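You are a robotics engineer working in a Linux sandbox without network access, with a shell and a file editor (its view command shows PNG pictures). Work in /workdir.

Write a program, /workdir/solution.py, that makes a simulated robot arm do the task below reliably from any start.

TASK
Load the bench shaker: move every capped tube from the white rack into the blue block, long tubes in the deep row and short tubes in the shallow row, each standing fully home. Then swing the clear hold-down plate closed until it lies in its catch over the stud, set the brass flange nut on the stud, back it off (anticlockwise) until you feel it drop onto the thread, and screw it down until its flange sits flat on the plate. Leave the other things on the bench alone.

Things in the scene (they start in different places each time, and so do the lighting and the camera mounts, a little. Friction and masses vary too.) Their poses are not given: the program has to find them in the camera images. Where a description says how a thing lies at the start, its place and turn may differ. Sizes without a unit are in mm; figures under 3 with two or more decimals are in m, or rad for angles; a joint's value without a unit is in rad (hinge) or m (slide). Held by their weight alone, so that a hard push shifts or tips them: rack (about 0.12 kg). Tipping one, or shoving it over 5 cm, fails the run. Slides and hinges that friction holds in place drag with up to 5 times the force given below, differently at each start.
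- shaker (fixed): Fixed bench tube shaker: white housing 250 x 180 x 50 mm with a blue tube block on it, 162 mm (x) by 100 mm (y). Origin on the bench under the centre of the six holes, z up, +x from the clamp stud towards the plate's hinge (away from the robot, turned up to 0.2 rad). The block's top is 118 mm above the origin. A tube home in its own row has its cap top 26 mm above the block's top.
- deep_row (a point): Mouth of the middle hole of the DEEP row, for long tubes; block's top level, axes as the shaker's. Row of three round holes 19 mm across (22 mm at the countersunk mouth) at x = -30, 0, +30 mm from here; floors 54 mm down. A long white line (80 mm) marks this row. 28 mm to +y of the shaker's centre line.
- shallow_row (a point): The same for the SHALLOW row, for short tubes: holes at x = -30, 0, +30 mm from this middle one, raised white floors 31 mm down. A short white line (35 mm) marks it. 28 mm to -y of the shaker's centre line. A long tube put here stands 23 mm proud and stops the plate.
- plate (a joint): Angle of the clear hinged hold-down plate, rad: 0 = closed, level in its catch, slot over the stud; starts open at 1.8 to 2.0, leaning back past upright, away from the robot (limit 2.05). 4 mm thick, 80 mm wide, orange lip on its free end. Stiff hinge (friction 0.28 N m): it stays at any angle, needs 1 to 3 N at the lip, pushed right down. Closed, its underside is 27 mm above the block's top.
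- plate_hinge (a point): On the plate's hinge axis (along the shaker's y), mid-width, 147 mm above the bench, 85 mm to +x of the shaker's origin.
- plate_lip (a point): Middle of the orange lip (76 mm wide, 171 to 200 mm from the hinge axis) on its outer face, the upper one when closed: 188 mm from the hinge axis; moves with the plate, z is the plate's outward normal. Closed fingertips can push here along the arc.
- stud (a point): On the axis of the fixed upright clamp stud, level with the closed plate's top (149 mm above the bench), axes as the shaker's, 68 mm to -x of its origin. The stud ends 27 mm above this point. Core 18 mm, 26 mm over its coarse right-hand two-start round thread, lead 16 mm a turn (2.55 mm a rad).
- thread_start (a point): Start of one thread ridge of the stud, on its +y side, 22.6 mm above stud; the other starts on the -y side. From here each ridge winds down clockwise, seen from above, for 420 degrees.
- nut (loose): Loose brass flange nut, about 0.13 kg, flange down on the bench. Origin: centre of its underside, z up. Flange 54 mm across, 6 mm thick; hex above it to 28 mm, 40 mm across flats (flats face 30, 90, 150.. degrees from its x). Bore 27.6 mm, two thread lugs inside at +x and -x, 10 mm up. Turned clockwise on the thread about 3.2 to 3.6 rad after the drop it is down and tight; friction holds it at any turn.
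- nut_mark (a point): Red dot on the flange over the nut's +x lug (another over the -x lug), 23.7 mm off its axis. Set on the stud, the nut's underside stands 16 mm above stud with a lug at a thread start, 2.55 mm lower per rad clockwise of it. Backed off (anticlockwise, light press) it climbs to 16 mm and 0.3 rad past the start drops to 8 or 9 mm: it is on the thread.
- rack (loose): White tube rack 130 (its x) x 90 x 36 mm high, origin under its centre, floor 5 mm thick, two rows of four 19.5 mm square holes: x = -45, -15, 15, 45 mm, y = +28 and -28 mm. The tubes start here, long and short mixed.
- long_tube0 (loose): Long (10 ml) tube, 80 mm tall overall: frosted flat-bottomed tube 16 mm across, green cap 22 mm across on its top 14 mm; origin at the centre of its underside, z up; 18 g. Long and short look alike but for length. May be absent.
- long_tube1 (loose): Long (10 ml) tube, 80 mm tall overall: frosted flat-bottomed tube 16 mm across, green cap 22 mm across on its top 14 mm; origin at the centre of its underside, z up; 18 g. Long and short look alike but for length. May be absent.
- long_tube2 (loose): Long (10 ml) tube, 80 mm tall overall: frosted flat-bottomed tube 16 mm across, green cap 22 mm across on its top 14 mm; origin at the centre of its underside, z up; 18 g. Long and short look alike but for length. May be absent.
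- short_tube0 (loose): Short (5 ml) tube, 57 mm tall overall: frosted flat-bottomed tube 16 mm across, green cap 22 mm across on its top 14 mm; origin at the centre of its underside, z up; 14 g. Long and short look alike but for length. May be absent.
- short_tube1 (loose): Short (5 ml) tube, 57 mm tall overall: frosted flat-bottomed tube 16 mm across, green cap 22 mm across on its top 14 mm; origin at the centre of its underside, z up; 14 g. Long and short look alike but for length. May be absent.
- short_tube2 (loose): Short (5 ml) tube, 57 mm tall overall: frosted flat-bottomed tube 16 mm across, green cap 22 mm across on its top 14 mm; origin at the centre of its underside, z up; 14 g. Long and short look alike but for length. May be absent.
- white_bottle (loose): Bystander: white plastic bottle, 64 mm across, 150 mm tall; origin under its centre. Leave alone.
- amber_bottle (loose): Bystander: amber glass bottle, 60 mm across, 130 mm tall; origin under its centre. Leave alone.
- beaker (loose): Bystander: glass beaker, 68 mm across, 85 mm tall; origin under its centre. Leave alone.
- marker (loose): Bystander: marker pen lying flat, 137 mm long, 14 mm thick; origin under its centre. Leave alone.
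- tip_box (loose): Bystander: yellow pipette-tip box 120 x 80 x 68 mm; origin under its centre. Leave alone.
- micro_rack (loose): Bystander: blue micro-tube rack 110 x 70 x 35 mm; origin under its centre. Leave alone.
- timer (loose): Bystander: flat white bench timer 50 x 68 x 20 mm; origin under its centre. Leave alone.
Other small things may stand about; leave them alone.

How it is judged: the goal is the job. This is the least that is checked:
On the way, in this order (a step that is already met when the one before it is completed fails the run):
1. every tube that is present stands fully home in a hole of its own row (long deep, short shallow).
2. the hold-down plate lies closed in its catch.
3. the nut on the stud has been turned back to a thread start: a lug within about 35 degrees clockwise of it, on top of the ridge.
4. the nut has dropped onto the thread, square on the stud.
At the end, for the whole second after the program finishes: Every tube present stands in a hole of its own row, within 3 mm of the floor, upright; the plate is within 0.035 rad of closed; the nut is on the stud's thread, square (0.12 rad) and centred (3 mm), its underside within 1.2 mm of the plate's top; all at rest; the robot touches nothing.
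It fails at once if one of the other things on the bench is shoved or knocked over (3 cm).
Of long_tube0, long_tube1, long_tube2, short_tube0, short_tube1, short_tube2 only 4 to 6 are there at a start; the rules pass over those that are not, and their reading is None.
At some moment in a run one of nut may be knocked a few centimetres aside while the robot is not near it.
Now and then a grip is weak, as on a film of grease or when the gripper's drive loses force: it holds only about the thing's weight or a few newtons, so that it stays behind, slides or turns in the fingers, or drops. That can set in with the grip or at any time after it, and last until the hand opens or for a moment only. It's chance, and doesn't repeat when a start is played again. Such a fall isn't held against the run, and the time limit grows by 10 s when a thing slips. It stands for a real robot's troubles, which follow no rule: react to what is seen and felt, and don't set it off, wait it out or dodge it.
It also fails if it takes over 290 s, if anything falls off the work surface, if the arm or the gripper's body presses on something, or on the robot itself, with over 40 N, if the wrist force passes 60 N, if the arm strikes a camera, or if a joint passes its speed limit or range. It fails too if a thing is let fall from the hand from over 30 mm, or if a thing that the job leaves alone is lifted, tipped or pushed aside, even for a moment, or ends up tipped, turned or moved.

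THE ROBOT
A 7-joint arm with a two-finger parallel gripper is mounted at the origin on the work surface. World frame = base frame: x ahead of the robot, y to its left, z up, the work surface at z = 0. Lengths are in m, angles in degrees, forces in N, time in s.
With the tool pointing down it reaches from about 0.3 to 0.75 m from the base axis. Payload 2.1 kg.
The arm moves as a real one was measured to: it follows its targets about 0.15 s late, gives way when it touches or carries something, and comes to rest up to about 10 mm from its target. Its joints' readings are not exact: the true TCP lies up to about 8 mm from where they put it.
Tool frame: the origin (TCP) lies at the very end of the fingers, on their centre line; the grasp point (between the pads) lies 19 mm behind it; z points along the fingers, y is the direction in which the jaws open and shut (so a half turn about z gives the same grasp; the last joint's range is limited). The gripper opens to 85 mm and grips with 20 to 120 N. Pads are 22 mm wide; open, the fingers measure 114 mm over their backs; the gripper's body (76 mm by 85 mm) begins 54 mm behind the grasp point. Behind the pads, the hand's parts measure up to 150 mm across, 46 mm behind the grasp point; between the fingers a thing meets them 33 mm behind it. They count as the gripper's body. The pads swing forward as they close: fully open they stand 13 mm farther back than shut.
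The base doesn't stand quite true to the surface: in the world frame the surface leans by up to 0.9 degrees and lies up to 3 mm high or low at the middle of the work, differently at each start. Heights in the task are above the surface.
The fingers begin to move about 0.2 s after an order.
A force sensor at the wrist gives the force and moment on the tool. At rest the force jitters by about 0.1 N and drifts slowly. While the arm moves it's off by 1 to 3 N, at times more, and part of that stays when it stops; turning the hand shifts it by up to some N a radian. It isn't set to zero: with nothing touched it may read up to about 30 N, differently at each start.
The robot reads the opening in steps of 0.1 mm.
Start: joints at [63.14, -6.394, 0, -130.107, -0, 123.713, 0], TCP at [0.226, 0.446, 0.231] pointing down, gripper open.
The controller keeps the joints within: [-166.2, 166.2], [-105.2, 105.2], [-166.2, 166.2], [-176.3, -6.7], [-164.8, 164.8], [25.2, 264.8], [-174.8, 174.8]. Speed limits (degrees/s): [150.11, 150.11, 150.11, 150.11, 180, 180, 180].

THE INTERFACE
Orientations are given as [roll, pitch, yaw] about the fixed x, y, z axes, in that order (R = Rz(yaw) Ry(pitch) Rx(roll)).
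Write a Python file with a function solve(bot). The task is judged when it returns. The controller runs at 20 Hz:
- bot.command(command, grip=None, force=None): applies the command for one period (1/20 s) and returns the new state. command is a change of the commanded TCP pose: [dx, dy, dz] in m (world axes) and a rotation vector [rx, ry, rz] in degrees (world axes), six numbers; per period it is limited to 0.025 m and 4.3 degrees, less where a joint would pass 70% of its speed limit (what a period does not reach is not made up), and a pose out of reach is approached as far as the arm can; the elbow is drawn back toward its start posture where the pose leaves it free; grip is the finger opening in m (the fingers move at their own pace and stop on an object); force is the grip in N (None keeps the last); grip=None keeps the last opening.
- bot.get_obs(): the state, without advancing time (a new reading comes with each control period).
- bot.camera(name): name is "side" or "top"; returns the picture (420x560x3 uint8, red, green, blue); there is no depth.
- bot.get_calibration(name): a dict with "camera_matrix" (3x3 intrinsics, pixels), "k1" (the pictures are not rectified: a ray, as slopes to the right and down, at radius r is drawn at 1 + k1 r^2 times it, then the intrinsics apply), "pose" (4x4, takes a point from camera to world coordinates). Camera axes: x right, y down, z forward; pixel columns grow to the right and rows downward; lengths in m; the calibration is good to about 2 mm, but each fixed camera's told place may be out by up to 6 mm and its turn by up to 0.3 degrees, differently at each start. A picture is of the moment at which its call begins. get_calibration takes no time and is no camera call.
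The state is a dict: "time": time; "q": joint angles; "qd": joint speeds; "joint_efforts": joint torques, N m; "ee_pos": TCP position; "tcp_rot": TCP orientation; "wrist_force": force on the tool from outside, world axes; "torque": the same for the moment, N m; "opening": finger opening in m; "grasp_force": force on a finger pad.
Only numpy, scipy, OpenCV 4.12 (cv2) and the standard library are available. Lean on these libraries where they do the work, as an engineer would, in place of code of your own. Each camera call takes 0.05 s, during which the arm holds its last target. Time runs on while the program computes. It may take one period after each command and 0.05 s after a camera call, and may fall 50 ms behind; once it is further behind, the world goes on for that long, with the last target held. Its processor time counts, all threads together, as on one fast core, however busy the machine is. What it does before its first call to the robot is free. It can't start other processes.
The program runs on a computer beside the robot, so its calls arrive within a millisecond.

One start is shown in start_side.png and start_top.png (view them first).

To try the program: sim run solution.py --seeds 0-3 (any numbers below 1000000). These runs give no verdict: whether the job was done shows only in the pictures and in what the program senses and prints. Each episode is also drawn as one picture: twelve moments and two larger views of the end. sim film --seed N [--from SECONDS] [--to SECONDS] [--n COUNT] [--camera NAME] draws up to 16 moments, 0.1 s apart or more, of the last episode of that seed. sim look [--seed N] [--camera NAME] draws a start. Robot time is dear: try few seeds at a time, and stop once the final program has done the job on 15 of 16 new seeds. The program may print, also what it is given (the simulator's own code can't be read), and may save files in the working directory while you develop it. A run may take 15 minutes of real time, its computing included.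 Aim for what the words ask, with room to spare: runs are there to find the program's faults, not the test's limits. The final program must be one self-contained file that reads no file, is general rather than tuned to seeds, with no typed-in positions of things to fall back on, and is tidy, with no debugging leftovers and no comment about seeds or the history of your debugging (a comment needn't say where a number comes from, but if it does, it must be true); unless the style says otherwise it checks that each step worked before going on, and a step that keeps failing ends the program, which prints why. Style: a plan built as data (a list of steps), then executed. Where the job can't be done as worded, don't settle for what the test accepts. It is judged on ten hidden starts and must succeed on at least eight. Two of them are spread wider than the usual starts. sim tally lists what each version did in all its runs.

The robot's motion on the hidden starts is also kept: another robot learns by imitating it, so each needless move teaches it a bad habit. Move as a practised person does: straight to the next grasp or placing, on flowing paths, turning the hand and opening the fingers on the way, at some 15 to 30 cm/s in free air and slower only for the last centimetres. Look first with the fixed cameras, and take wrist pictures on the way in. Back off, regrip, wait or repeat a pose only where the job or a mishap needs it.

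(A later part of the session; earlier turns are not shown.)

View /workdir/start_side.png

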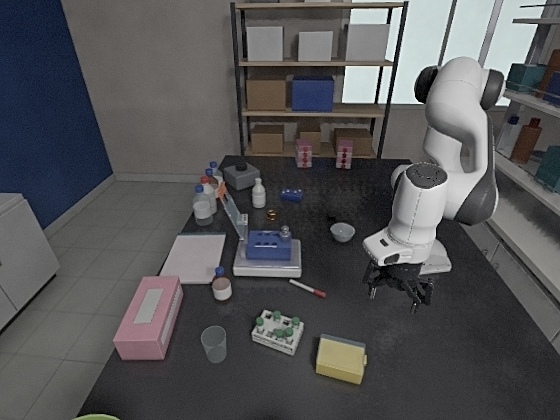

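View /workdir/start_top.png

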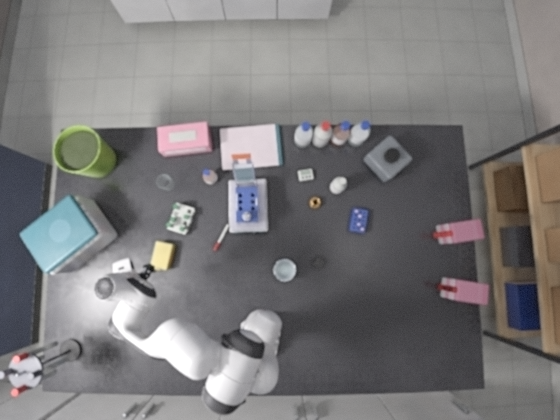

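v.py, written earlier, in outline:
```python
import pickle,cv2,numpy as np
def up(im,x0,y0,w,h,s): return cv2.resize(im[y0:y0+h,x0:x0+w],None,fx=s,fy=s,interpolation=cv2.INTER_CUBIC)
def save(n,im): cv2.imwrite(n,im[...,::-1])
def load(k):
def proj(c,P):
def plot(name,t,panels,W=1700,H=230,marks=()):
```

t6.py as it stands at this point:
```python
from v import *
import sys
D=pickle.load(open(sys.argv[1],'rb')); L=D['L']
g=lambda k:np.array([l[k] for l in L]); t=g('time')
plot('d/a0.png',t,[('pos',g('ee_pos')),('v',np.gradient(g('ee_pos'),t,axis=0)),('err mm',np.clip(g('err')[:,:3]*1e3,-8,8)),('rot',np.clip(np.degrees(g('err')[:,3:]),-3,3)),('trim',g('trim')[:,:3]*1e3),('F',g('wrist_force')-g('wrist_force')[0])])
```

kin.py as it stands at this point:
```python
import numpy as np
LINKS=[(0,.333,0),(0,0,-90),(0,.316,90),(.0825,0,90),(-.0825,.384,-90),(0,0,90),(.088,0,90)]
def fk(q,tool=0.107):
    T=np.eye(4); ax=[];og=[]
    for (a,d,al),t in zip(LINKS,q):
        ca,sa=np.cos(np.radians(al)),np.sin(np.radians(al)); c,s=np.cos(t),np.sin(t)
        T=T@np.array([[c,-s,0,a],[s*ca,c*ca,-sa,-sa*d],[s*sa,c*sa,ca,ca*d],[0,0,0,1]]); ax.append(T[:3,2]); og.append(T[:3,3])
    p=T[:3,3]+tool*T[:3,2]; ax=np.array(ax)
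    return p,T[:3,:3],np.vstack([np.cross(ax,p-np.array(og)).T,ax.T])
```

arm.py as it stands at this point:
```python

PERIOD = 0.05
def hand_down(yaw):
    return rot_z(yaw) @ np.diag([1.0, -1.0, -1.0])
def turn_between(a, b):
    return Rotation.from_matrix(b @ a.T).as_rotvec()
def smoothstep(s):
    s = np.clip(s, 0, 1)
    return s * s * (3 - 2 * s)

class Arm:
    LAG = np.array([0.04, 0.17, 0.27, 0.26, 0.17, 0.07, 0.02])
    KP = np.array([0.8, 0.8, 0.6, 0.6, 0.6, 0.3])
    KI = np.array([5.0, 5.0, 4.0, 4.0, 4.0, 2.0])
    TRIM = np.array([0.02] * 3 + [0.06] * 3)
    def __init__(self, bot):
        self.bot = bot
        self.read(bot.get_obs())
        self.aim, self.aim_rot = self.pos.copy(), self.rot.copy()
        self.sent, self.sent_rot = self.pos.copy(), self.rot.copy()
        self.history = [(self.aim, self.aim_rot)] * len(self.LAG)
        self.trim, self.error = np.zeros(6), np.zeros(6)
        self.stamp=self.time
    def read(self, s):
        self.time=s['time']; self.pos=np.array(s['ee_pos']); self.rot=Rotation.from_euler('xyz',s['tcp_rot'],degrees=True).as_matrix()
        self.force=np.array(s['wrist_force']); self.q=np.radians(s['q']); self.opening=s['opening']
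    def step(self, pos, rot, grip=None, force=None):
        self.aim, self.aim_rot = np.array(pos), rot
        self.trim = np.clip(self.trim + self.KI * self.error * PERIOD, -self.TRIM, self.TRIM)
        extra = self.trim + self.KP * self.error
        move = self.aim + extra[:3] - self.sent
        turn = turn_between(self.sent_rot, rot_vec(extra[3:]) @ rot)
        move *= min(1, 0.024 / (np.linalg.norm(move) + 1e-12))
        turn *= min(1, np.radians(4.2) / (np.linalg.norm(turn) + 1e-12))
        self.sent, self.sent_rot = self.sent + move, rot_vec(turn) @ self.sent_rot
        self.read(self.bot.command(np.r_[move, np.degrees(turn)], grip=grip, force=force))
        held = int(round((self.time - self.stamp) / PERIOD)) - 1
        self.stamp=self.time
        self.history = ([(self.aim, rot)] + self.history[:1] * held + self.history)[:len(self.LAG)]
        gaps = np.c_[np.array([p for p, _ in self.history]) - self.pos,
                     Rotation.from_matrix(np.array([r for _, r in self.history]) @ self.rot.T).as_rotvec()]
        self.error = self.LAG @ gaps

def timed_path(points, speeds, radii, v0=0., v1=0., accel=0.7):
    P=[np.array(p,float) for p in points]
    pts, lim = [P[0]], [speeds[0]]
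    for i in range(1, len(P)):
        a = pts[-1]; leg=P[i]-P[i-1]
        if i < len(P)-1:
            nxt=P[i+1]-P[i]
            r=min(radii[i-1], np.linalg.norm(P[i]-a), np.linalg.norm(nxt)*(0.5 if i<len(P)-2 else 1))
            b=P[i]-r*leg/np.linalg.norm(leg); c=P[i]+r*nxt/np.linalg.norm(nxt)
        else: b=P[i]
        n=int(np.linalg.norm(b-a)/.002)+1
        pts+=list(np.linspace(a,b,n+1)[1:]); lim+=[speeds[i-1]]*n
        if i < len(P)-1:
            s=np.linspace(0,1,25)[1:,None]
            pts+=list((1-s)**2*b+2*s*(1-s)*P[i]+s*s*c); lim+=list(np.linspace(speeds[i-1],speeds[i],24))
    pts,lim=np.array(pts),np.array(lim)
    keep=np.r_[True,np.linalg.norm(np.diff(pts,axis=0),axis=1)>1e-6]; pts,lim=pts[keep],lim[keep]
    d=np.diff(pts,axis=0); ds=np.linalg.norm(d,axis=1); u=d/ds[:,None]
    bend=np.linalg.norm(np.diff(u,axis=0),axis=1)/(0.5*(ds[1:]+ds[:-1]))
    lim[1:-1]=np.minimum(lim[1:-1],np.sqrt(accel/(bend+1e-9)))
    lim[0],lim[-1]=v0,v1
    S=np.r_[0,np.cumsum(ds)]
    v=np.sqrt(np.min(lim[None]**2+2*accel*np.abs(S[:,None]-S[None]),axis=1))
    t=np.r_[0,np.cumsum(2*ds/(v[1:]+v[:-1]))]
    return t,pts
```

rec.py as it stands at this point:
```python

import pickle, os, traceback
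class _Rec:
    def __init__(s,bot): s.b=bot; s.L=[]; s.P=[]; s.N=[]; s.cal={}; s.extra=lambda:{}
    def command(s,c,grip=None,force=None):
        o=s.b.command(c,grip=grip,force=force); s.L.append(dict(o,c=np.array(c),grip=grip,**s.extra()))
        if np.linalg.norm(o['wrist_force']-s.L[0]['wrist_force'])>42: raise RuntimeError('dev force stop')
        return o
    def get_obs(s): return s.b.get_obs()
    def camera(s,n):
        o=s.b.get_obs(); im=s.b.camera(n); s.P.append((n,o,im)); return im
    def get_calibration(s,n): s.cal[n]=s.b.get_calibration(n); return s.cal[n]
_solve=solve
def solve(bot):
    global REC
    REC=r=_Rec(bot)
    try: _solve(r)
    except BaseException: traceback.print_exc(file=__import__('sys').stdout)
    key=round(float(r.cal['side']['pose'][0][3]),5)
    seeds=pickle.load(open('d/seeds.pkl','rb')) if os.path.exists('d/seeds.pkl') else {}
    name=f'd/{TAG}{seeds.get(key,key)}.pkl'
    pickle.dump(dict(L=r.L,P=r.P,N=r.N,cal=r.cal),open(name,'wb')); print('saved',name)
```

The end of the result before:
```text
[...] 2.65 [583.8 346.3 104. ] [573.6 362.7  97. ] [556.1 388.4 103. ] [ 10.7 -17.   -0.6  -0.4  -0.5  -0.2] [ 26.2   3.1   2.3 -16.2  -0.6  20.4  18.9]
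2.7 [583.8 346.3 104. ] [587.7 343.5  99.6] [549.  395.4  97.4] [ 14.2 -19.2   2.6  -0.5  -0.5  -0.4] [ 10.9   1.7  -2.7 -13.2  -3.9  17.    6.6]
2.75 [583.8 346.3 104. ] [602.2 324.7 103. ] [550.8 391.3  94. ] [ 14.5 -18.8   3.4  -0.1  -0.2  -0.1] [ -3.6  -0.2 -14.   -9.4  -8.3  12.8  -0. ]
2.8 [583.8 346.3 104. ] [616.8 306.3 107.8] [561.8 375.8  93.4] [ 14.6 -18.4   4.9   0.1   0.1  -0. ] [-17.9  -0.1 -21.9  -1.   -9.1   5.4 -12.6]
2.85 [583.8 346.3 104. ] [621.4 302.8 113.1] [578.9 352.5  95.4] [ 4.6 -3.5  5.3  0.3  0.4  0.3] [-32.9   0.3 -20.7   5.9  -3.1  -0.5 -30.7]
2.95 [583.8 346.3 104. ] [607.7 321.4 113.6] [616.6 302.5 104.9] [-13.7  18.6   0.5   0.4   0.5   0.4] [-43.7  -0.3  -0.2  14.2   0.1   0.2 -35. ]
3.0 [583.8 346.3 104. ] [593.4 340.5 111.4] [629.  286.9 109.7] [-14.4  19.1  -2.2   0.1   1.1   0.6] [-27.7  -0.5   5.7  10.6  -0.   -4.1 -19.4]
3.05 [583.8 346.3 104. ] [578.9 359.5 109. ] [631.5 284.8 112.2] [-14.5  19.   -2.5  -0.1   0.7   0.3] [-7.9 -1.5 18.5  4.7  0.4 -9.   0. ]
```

```bash
cd /workdir; cat > t7.py <<'E'
from v import *
from scipy.optimize import least_squares
np.set_printoptions(precision=3,suppress=True,linewidth=200)
L1=[l for l in pickle.load(open('d/e1.pkl','rb'))[0] if l['time']<24]; L2=pickle.load(open('d/cal0.pkl','rb'))['L']
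def cyl(P): P=np.array(P); return np.c_[np.hypot(P[:,0],P[:,1]),np.arctan2(P[:,1],P[:,0])*.6,P[:,2]]
S=[]
for L,k in ((L1,'cp'),(L2,'sent')):
    t=np.array([l['time'] for l in L]); ts=np.r_[t[0]-.05,t[:-1]]; ts=t-.05
    S.append((t,ts,cyl([l[k] for l in L]),cyl([l['ee_pos'] for l in L])))
def sim(x,t,ts,u,y):
    w,z,tau,f=x; dt=.005; T=np.arange(t[0]-.05,t[-1]+dt,dt)
    U=u[np.clip(np.searchsorted(ts,T+1e-6)-1,0,None)]; U=np.interp(T-tau,T,U)
    p,v=y[0],0; o=[]
    for a in U:
        v+=dt*(w*w*(a-p)-2*z*w*v); fr=dt*w*w*f*1e-3; v=np.sign(v)*max(abs(v)-fr,0); p+=dt*v; o.append(p)
    return np.interp(t,T,o)
pan=[]
for i in range(3):
    r=least_squares(lambda x:np.concatenate([sim(x,t,ts,u[:,i],y[:,i])-y[:,i] for t,ts,u,y in S])*1e3,[12,.7,.02,2],diff_step=1e-2); print(i,r.x,np.std(r.fun))
    t,ts,u,y=S[1]; pan.append((str(i),np.c_[u[:,i]-y[:,i],u[:,i]-sim(r.x,t,ts,u[:,i],y[:,i])]*1e3))
plot('d/a0.png',t,pan)
E
python3 t7.py
```

View /workdir/d/a0.png

```text
0 [6.004 0.575 0.014 2.962] 2.77949340295768
1 [12.594  0.354  0.101  0.924] 1.7146871745453283
2 [11.333  0.383  0.112  0.79 ] 1.752225861299369
```

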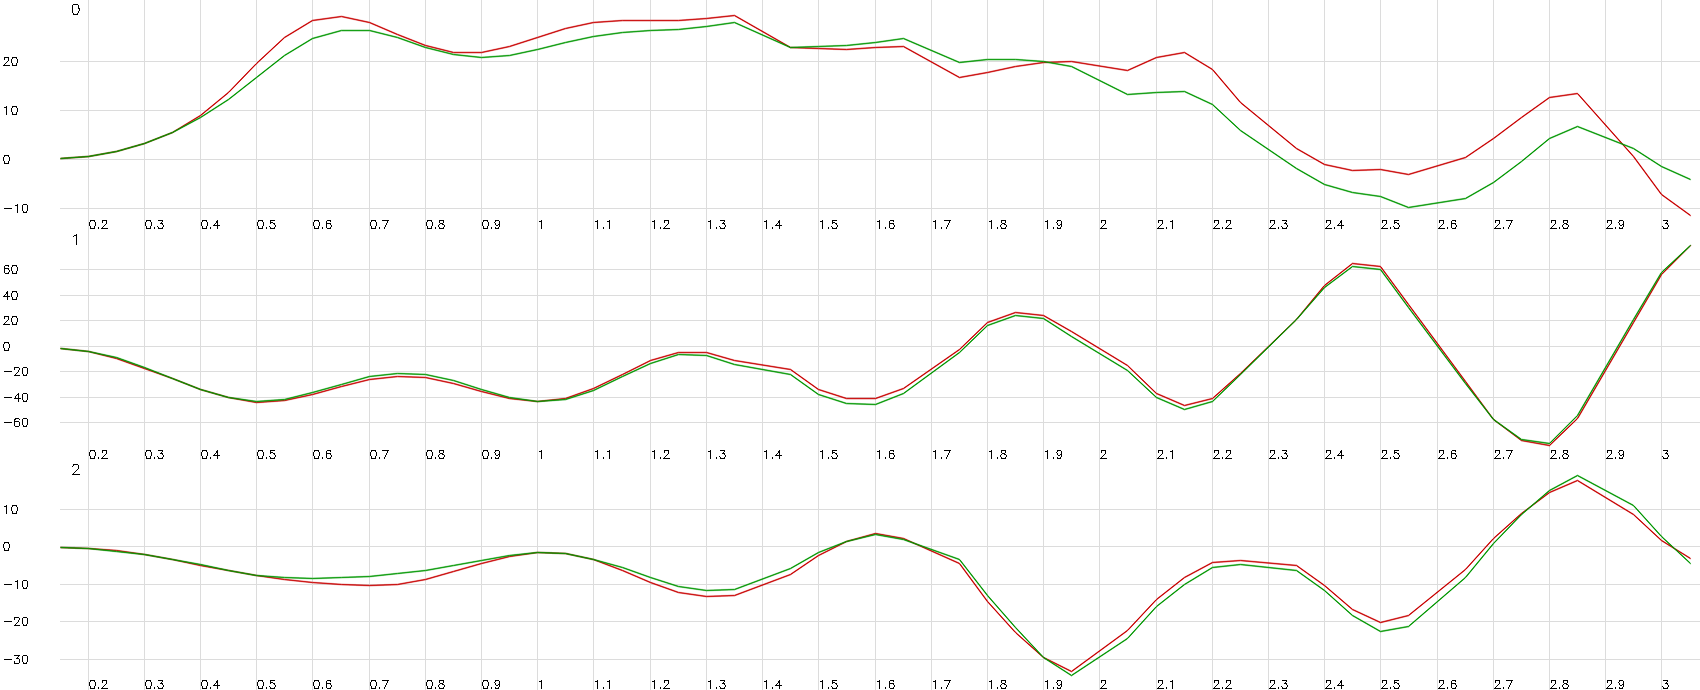

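```bash
cd /workdir; python3 - <<'E'
s=open('arm.py').read()
a=s.index('class Arm'); b=s.index('def timed_path')
s=s[:a]+'''class Arm:
    LAG = np.array([0.18]*5+[0.22])
    KI = np.array([2.5, 2.5, 2.5, 2.0, 2.0, 1.5])
    TRIM = np.array([0.015] * 3 + [0.05] * 3)
    def __init__(self, bot):
        self.bot = bot
        self.read(bot.get_obs())
        self.aim, self.aim_rot = self.pos.copy(), self.rot.copy()
        self.sent, self.sent_rot = self.pos.copy(), self.rot.copy()
        self.history = [(self.time, self.aim, self.aim_rot)]
        self.trim, self.error = np.zeros(6), np.zeros(6)
    def read(self, s):
        self.time=s['time']; self.pos=np.array(s['ee_pos']); self.rot=Rotation.from_euler('xyz',s['tcp_rot'],degrees=True).as_matrix()
        self.force=np.array(s['wrist_force']); self.q=np.radians(s['q']); self.opening=s['opening']
    def step(self, pos, rot, grip=None, force=None, lead=0, ahead=0):
        self.aim, self.aim_rot = np.array(pos), rot
        self.trim = np.clip(self.trim + self.KI * self.error * PERIOD, -self.TRIM, self.TRIM)
        extra = self.trim
        move = self.aim + lead+ extra[:3] - self.sent
        turn = turn_between(self.sent_rot, rot_vec(extra[3:]) @ rot)
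        move *= min(1, 0.024 / (np.linalg.norm(move) + 1e-12))
        turn *= min(1, np.radians(4.2) / (np.linalg.norm(turn) + 1e-12))
        self.sent, self.sent_rot = self.sent + move, rot_vec(turn) @ self.sent_rot
        self.read(self.bot.command(np.r_[move, np.degrees(turn)], grip=grip, force=force))
        self.history = self.history[-7:]+[(self.time-PERIOD+ahead,self.aim, rot)]
        T,P,R=zip(*self.history)
        gaps = np.c_[np.array(P) - self.pos, Rotation.from_matrix(np.array(R) @ self.rot.T).as_rotvec()]
        self.error = np.array([np.interp(self.time-l,T,g) for l,g in zip(self.LAG,gaps.T)])

'''+s[b:].replace("    return t,pts\n","""    T=np.arange(-.4,t[-1]+.4,.025)
    P=np.stack([np.interp(T,t,c) for c in pts.T],1)+np.outer(np.maximum(T-t[-1],0)*v1,u[-1])
    from scipy.ndimage import uniform_filter1d
    P=uniform_filter1d(P,13,axis=0,mode='nearest')
    A=np.gradient(np.gradient(P,.025,axis=0),.025,axis=0)
    m=(T>-.16)&(T<t[-1]+(.16 if v1==0 else .01))
    return T[m]-T[m][0],P[m],A[m]
""").replace('accel=0.7','accel=0.8')
open('arm.py','w').write(s)
e=open('e2.py').read(); e=e[e.index("TAG='cal'"):e.index('\nimport pickle, os, tr')]
a=e.index('        t,P=timed'); b=e.index('        if hold:')
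e=e[:a]+'''        t,P,Ac=timed_path([A.aim]+pts,speeds,[.06]*5,v1=v1); R0=A.aim_rot; w=turn_between(R0,hand_down(yaw)); t0=bot.get_obs()['time']-.05
        while True:
            s=bot.get_obs()['time']-t0; k[0]+=1
            if s>t[-1]+hold*.05: break
            pic=k[0]%4==0 and s>t[-1]*.45; s+=.025*pic
            A.step([np.interp(s,t,c) for c in P.T],rot_vec(w*smoothstep(s/t[-1]/.8))@R0,g,30,np.array([np.interp(s,t,c) for c in Ac.T])/140,.025*pic)
            if pic: bot.camera(('side','top')[k[0]//4%2])
'''+e[b:]
e=e.replace('.135*UP','.14*UP').replace('.104*UP','.106*UP')
open('e2.py','w').write(open('vis.py').read()+s+e+open('rec.py').read())
E
sim run e2.py --seeds 0; python3 t6.py d/cal0.pkl
```

View /workdir/d/a0.png

```text
seed 0: ran (11.4 s)
  peaks (forces smoothed over 0.04 s; joint_speed as a share of its limit): {'wrist_N': 7.72, 'joint_speed': 0.22}
  printed:
    saved d/cal0.pkl
seed 0 drawn, picture: /workdir/pics/film_19_0.png
1 run
```

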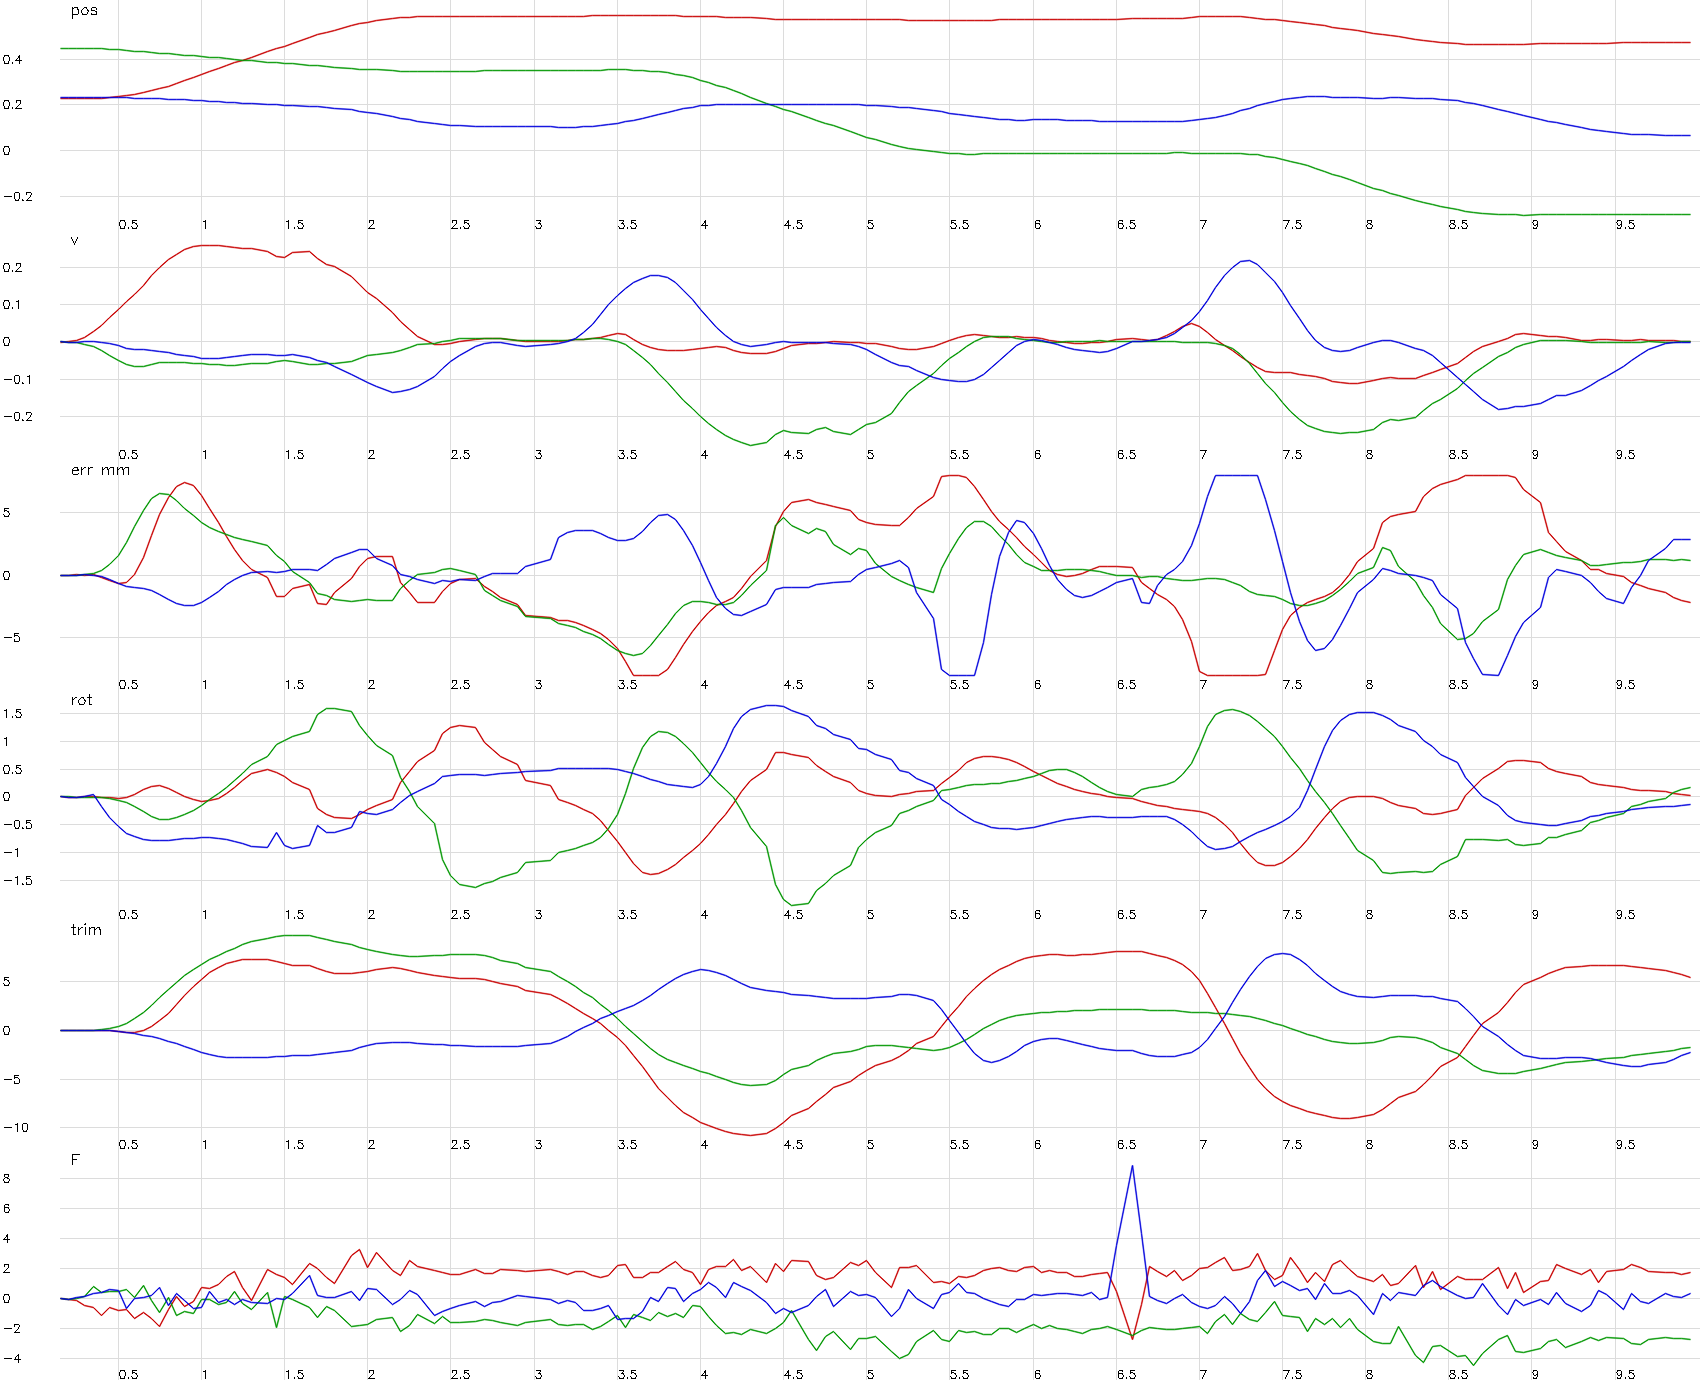

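```bash
cd /workdir; sim run e2.py --seeds 1-7 | grep -v drawn; cat > t8.py <<'E'
from v import *
from kin import *
from scipy.spatial.transform import Rotation as Ro
from scipy.optimize import least_squares
from scipy.signal import savgol_filter
np.set_printoptions(precision=3,suppress=True,linewidth=200)
S=[]
for k in range(8):
    D=pickle.load(open(f'd/cal{k}.pkl','rb')); L=D['L']; g=lambda k:np.array([l[k] for l in L]); t=g('time')
    R=Ro.from_euler('xyz',D['P'][0][1]['tcp_rot'],degrees=True); Rs=[]
    for c in g('c'): R=Ro.from_rotvec(c[3:],degrees=True)*R; Rs.append(R)
    Rs=Ro.concatenate(Rs); Rm=Ro.from_euler('xyz',g('tcp_rot'),degrees=True)
    q=np.radians(g('q')); qd=np.radians(g('qd')); qdd=np.gradient(qd,t,axis=0); sent=g('sent')
    # target 0.1 s earlier, averaged over the hold
    def tgt(tau):
        i=np.clip(np.searchsorted(t-.05,t-tau+1e-6)-1,0,None); return np.c_[sent[i]-g('ee_pos'),(Rs[i]*Rm.inv()).as_rotvec()]
    e=(tgt(.075)+tgt(.125))/2
    Jt=np.array([fk(a,.2804)[2] for a in q]); Jf=np.array([fk(a)[2] for a in q])
    z=np.zeros(7); Z=[]
    for v in qd: z=np.where(abs(v)>.008,np.sign(v),z*.7); Z.append(z)
    ok=(abs(qd[:,[1,3,5]])>.015).all(1)&(abs(t-D['N'][0][1]['time']-.2)>.4)
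    S.append((t,e,Jt,Jf,np.array(Z),qd,qdd,ok))
def model(x,s):
    t,e,Jt,Jf,Z,qd,qdd,ok=s
    Kq=np.array([40,30,50,25,35,25,10.]); Kx=np.repeat(x[:2],3)
    K=np.diag(Kq)+Jf.transpose(0,2,1)@(Kx[:,None]*Jf)
    M=np.diag(x[16:23])+x[24]*Jf[:,:3].transpose(0,2,1)@Jf[:,:3]
    dq=np.linalg.solve(K,(x[2:9]*Z+x[9:16]*qd)[...,None]+M@qdd[...,None])[...,0]+x[23]*qd
    return (Jt@dq[...,None])[...,0]
W=np.array([1e3]*3+[200]*3)
x0=np.r_[750,15,[.8]*7,[4,6,5,5,3,2,1],[1,1,1,.5,.1,.1,.1],.03,3]
sd=np.r_[20,5,[.5]*7,[2]*7,[.5]*4,[.1]*3,.05,2]
r=least_squares(lambda x:np.concatenate([((model(x,s)-s[1])*W)[s[-1]].ravel() for s in S]+[(x-x0)/sd]),x0,loss='soft_l1',x_scale=sd); x=r.x;print(x[:2],x[2:9],x[9:16],x[16:23],x[23:],r.fun.std())
for s in S:
    r=least_squares(lambda f:np.r_[((model(np.r_[x[:2],f,x[9:]],s)-s[1])*W)[s[-1]].ravel(),(f-x[2:9])*3],x[2:9],loss='soft_l1'); print(r.x,r.fun.std())
s=S[1];m=model(x,s);e=s[1]
plot('d/a1.png',s[0],[(str(i),np.c_[np.clip(e[:,i]*W[i],-25,25),np.clip(m[:,i]*W[i],-25,25),np.clip((e-m)[:,i]*W[i],-25,25)*s[-1]]) for i in range(6)])
E
python3 t8.py
```

View /workdir/d/a1.png

```text
seed 1: ran (11.6 s)
  peaks (forces smoothed over 0.04 s; joint_speed as a share of its limit): {'wrist_N': 10.86, 'joint_speed': 0.25}
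  printed:
    saved d/cal1.pkl
seed 2: ran (11.35 s)
  peaks (forces smoothed over 0.04 s; joint_speed as a share of its limit): {'wrist_N': 8.34, 'joint_speed': 0.24}
  printed:
    saved d/cal2.pkl
seed 3: ran (11.4 s)
  peaks (forces smoothed over 0.04 s; joint_speed as a share of its limit): {'wrist_N': 9.63, 'joint_speed': 0.27}
  printed:
    saved d/cal3.pkl
seed 4: ran (11.3 s)
  peaks (forces smoothed over 0.04 s; joint_speed as a share of its limit): {'wrist_N': 10.96, 'joint_speed': 0.17}
  printed:
    saved d/cal4.pkl
seed 5: ran (11.25 s)
  peaks (forces smoothed over 0.04 s; joint_speed as a share of its limit): {'wrist_N': 7.6, 'joint_speed': 0.2}
  printed:
    saved d/cal5.pkl
seed 6: ran (11.25 s)
  peaks (forces smoothed over 0.04 s; joint_speed as a share of its limit): {'wrist_N': 6.22, 'joint_speed': 0.17}
  printed:
    saved d/cal6.pkl
seed 7: ran (11.0 s)
  peaks (forces smoothed over 0.04 s; joint_speed as a share of its limit): {'wrist_N': 8.48, 'joint_speed': 0.18}
  printed:
    saved d/cal7.pkl
7 run
[688.858   0.249] [1.2   0.943 0.264 0.695 0.444 0.703 0.16 ] [5.279 6.166 9.221 4.686 3.267 0.626 0.81 ] [0.604 0.835 0.87  0.203 0.246 0.036 0.005] [0.039 3.144] 1.2532006351425677
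[1.088 1.042 0.251 0.753 0.488 0.657 0.169] 1.3040906296258796
[1.11  0.998 0.362 0.668 0.457 0.693 0.131] 1.2005422334548916
[1.35  0.925 0.553 0.729 0.382 0.702 0.128] 1.1905279079698572
[1.139 0.865 0.02  0.628 0.466 0.731 0.16 ] 1.1903104436065937
[ 1.221  0.853 -0.126  0.706  0.489  0.734  0.205] 1.1770576049127708
[1.261 0.958 0.432 0.655 0.388 0.701 0.141] 1.1972118086624932
[1.294 0.979 0.33  0.739 0.46  0.697 0.169] 1.3149052016501483
[ 1.128  0.918 -0.107  0.676  0.476  0.714  0.204] 1.2270157761858067
```

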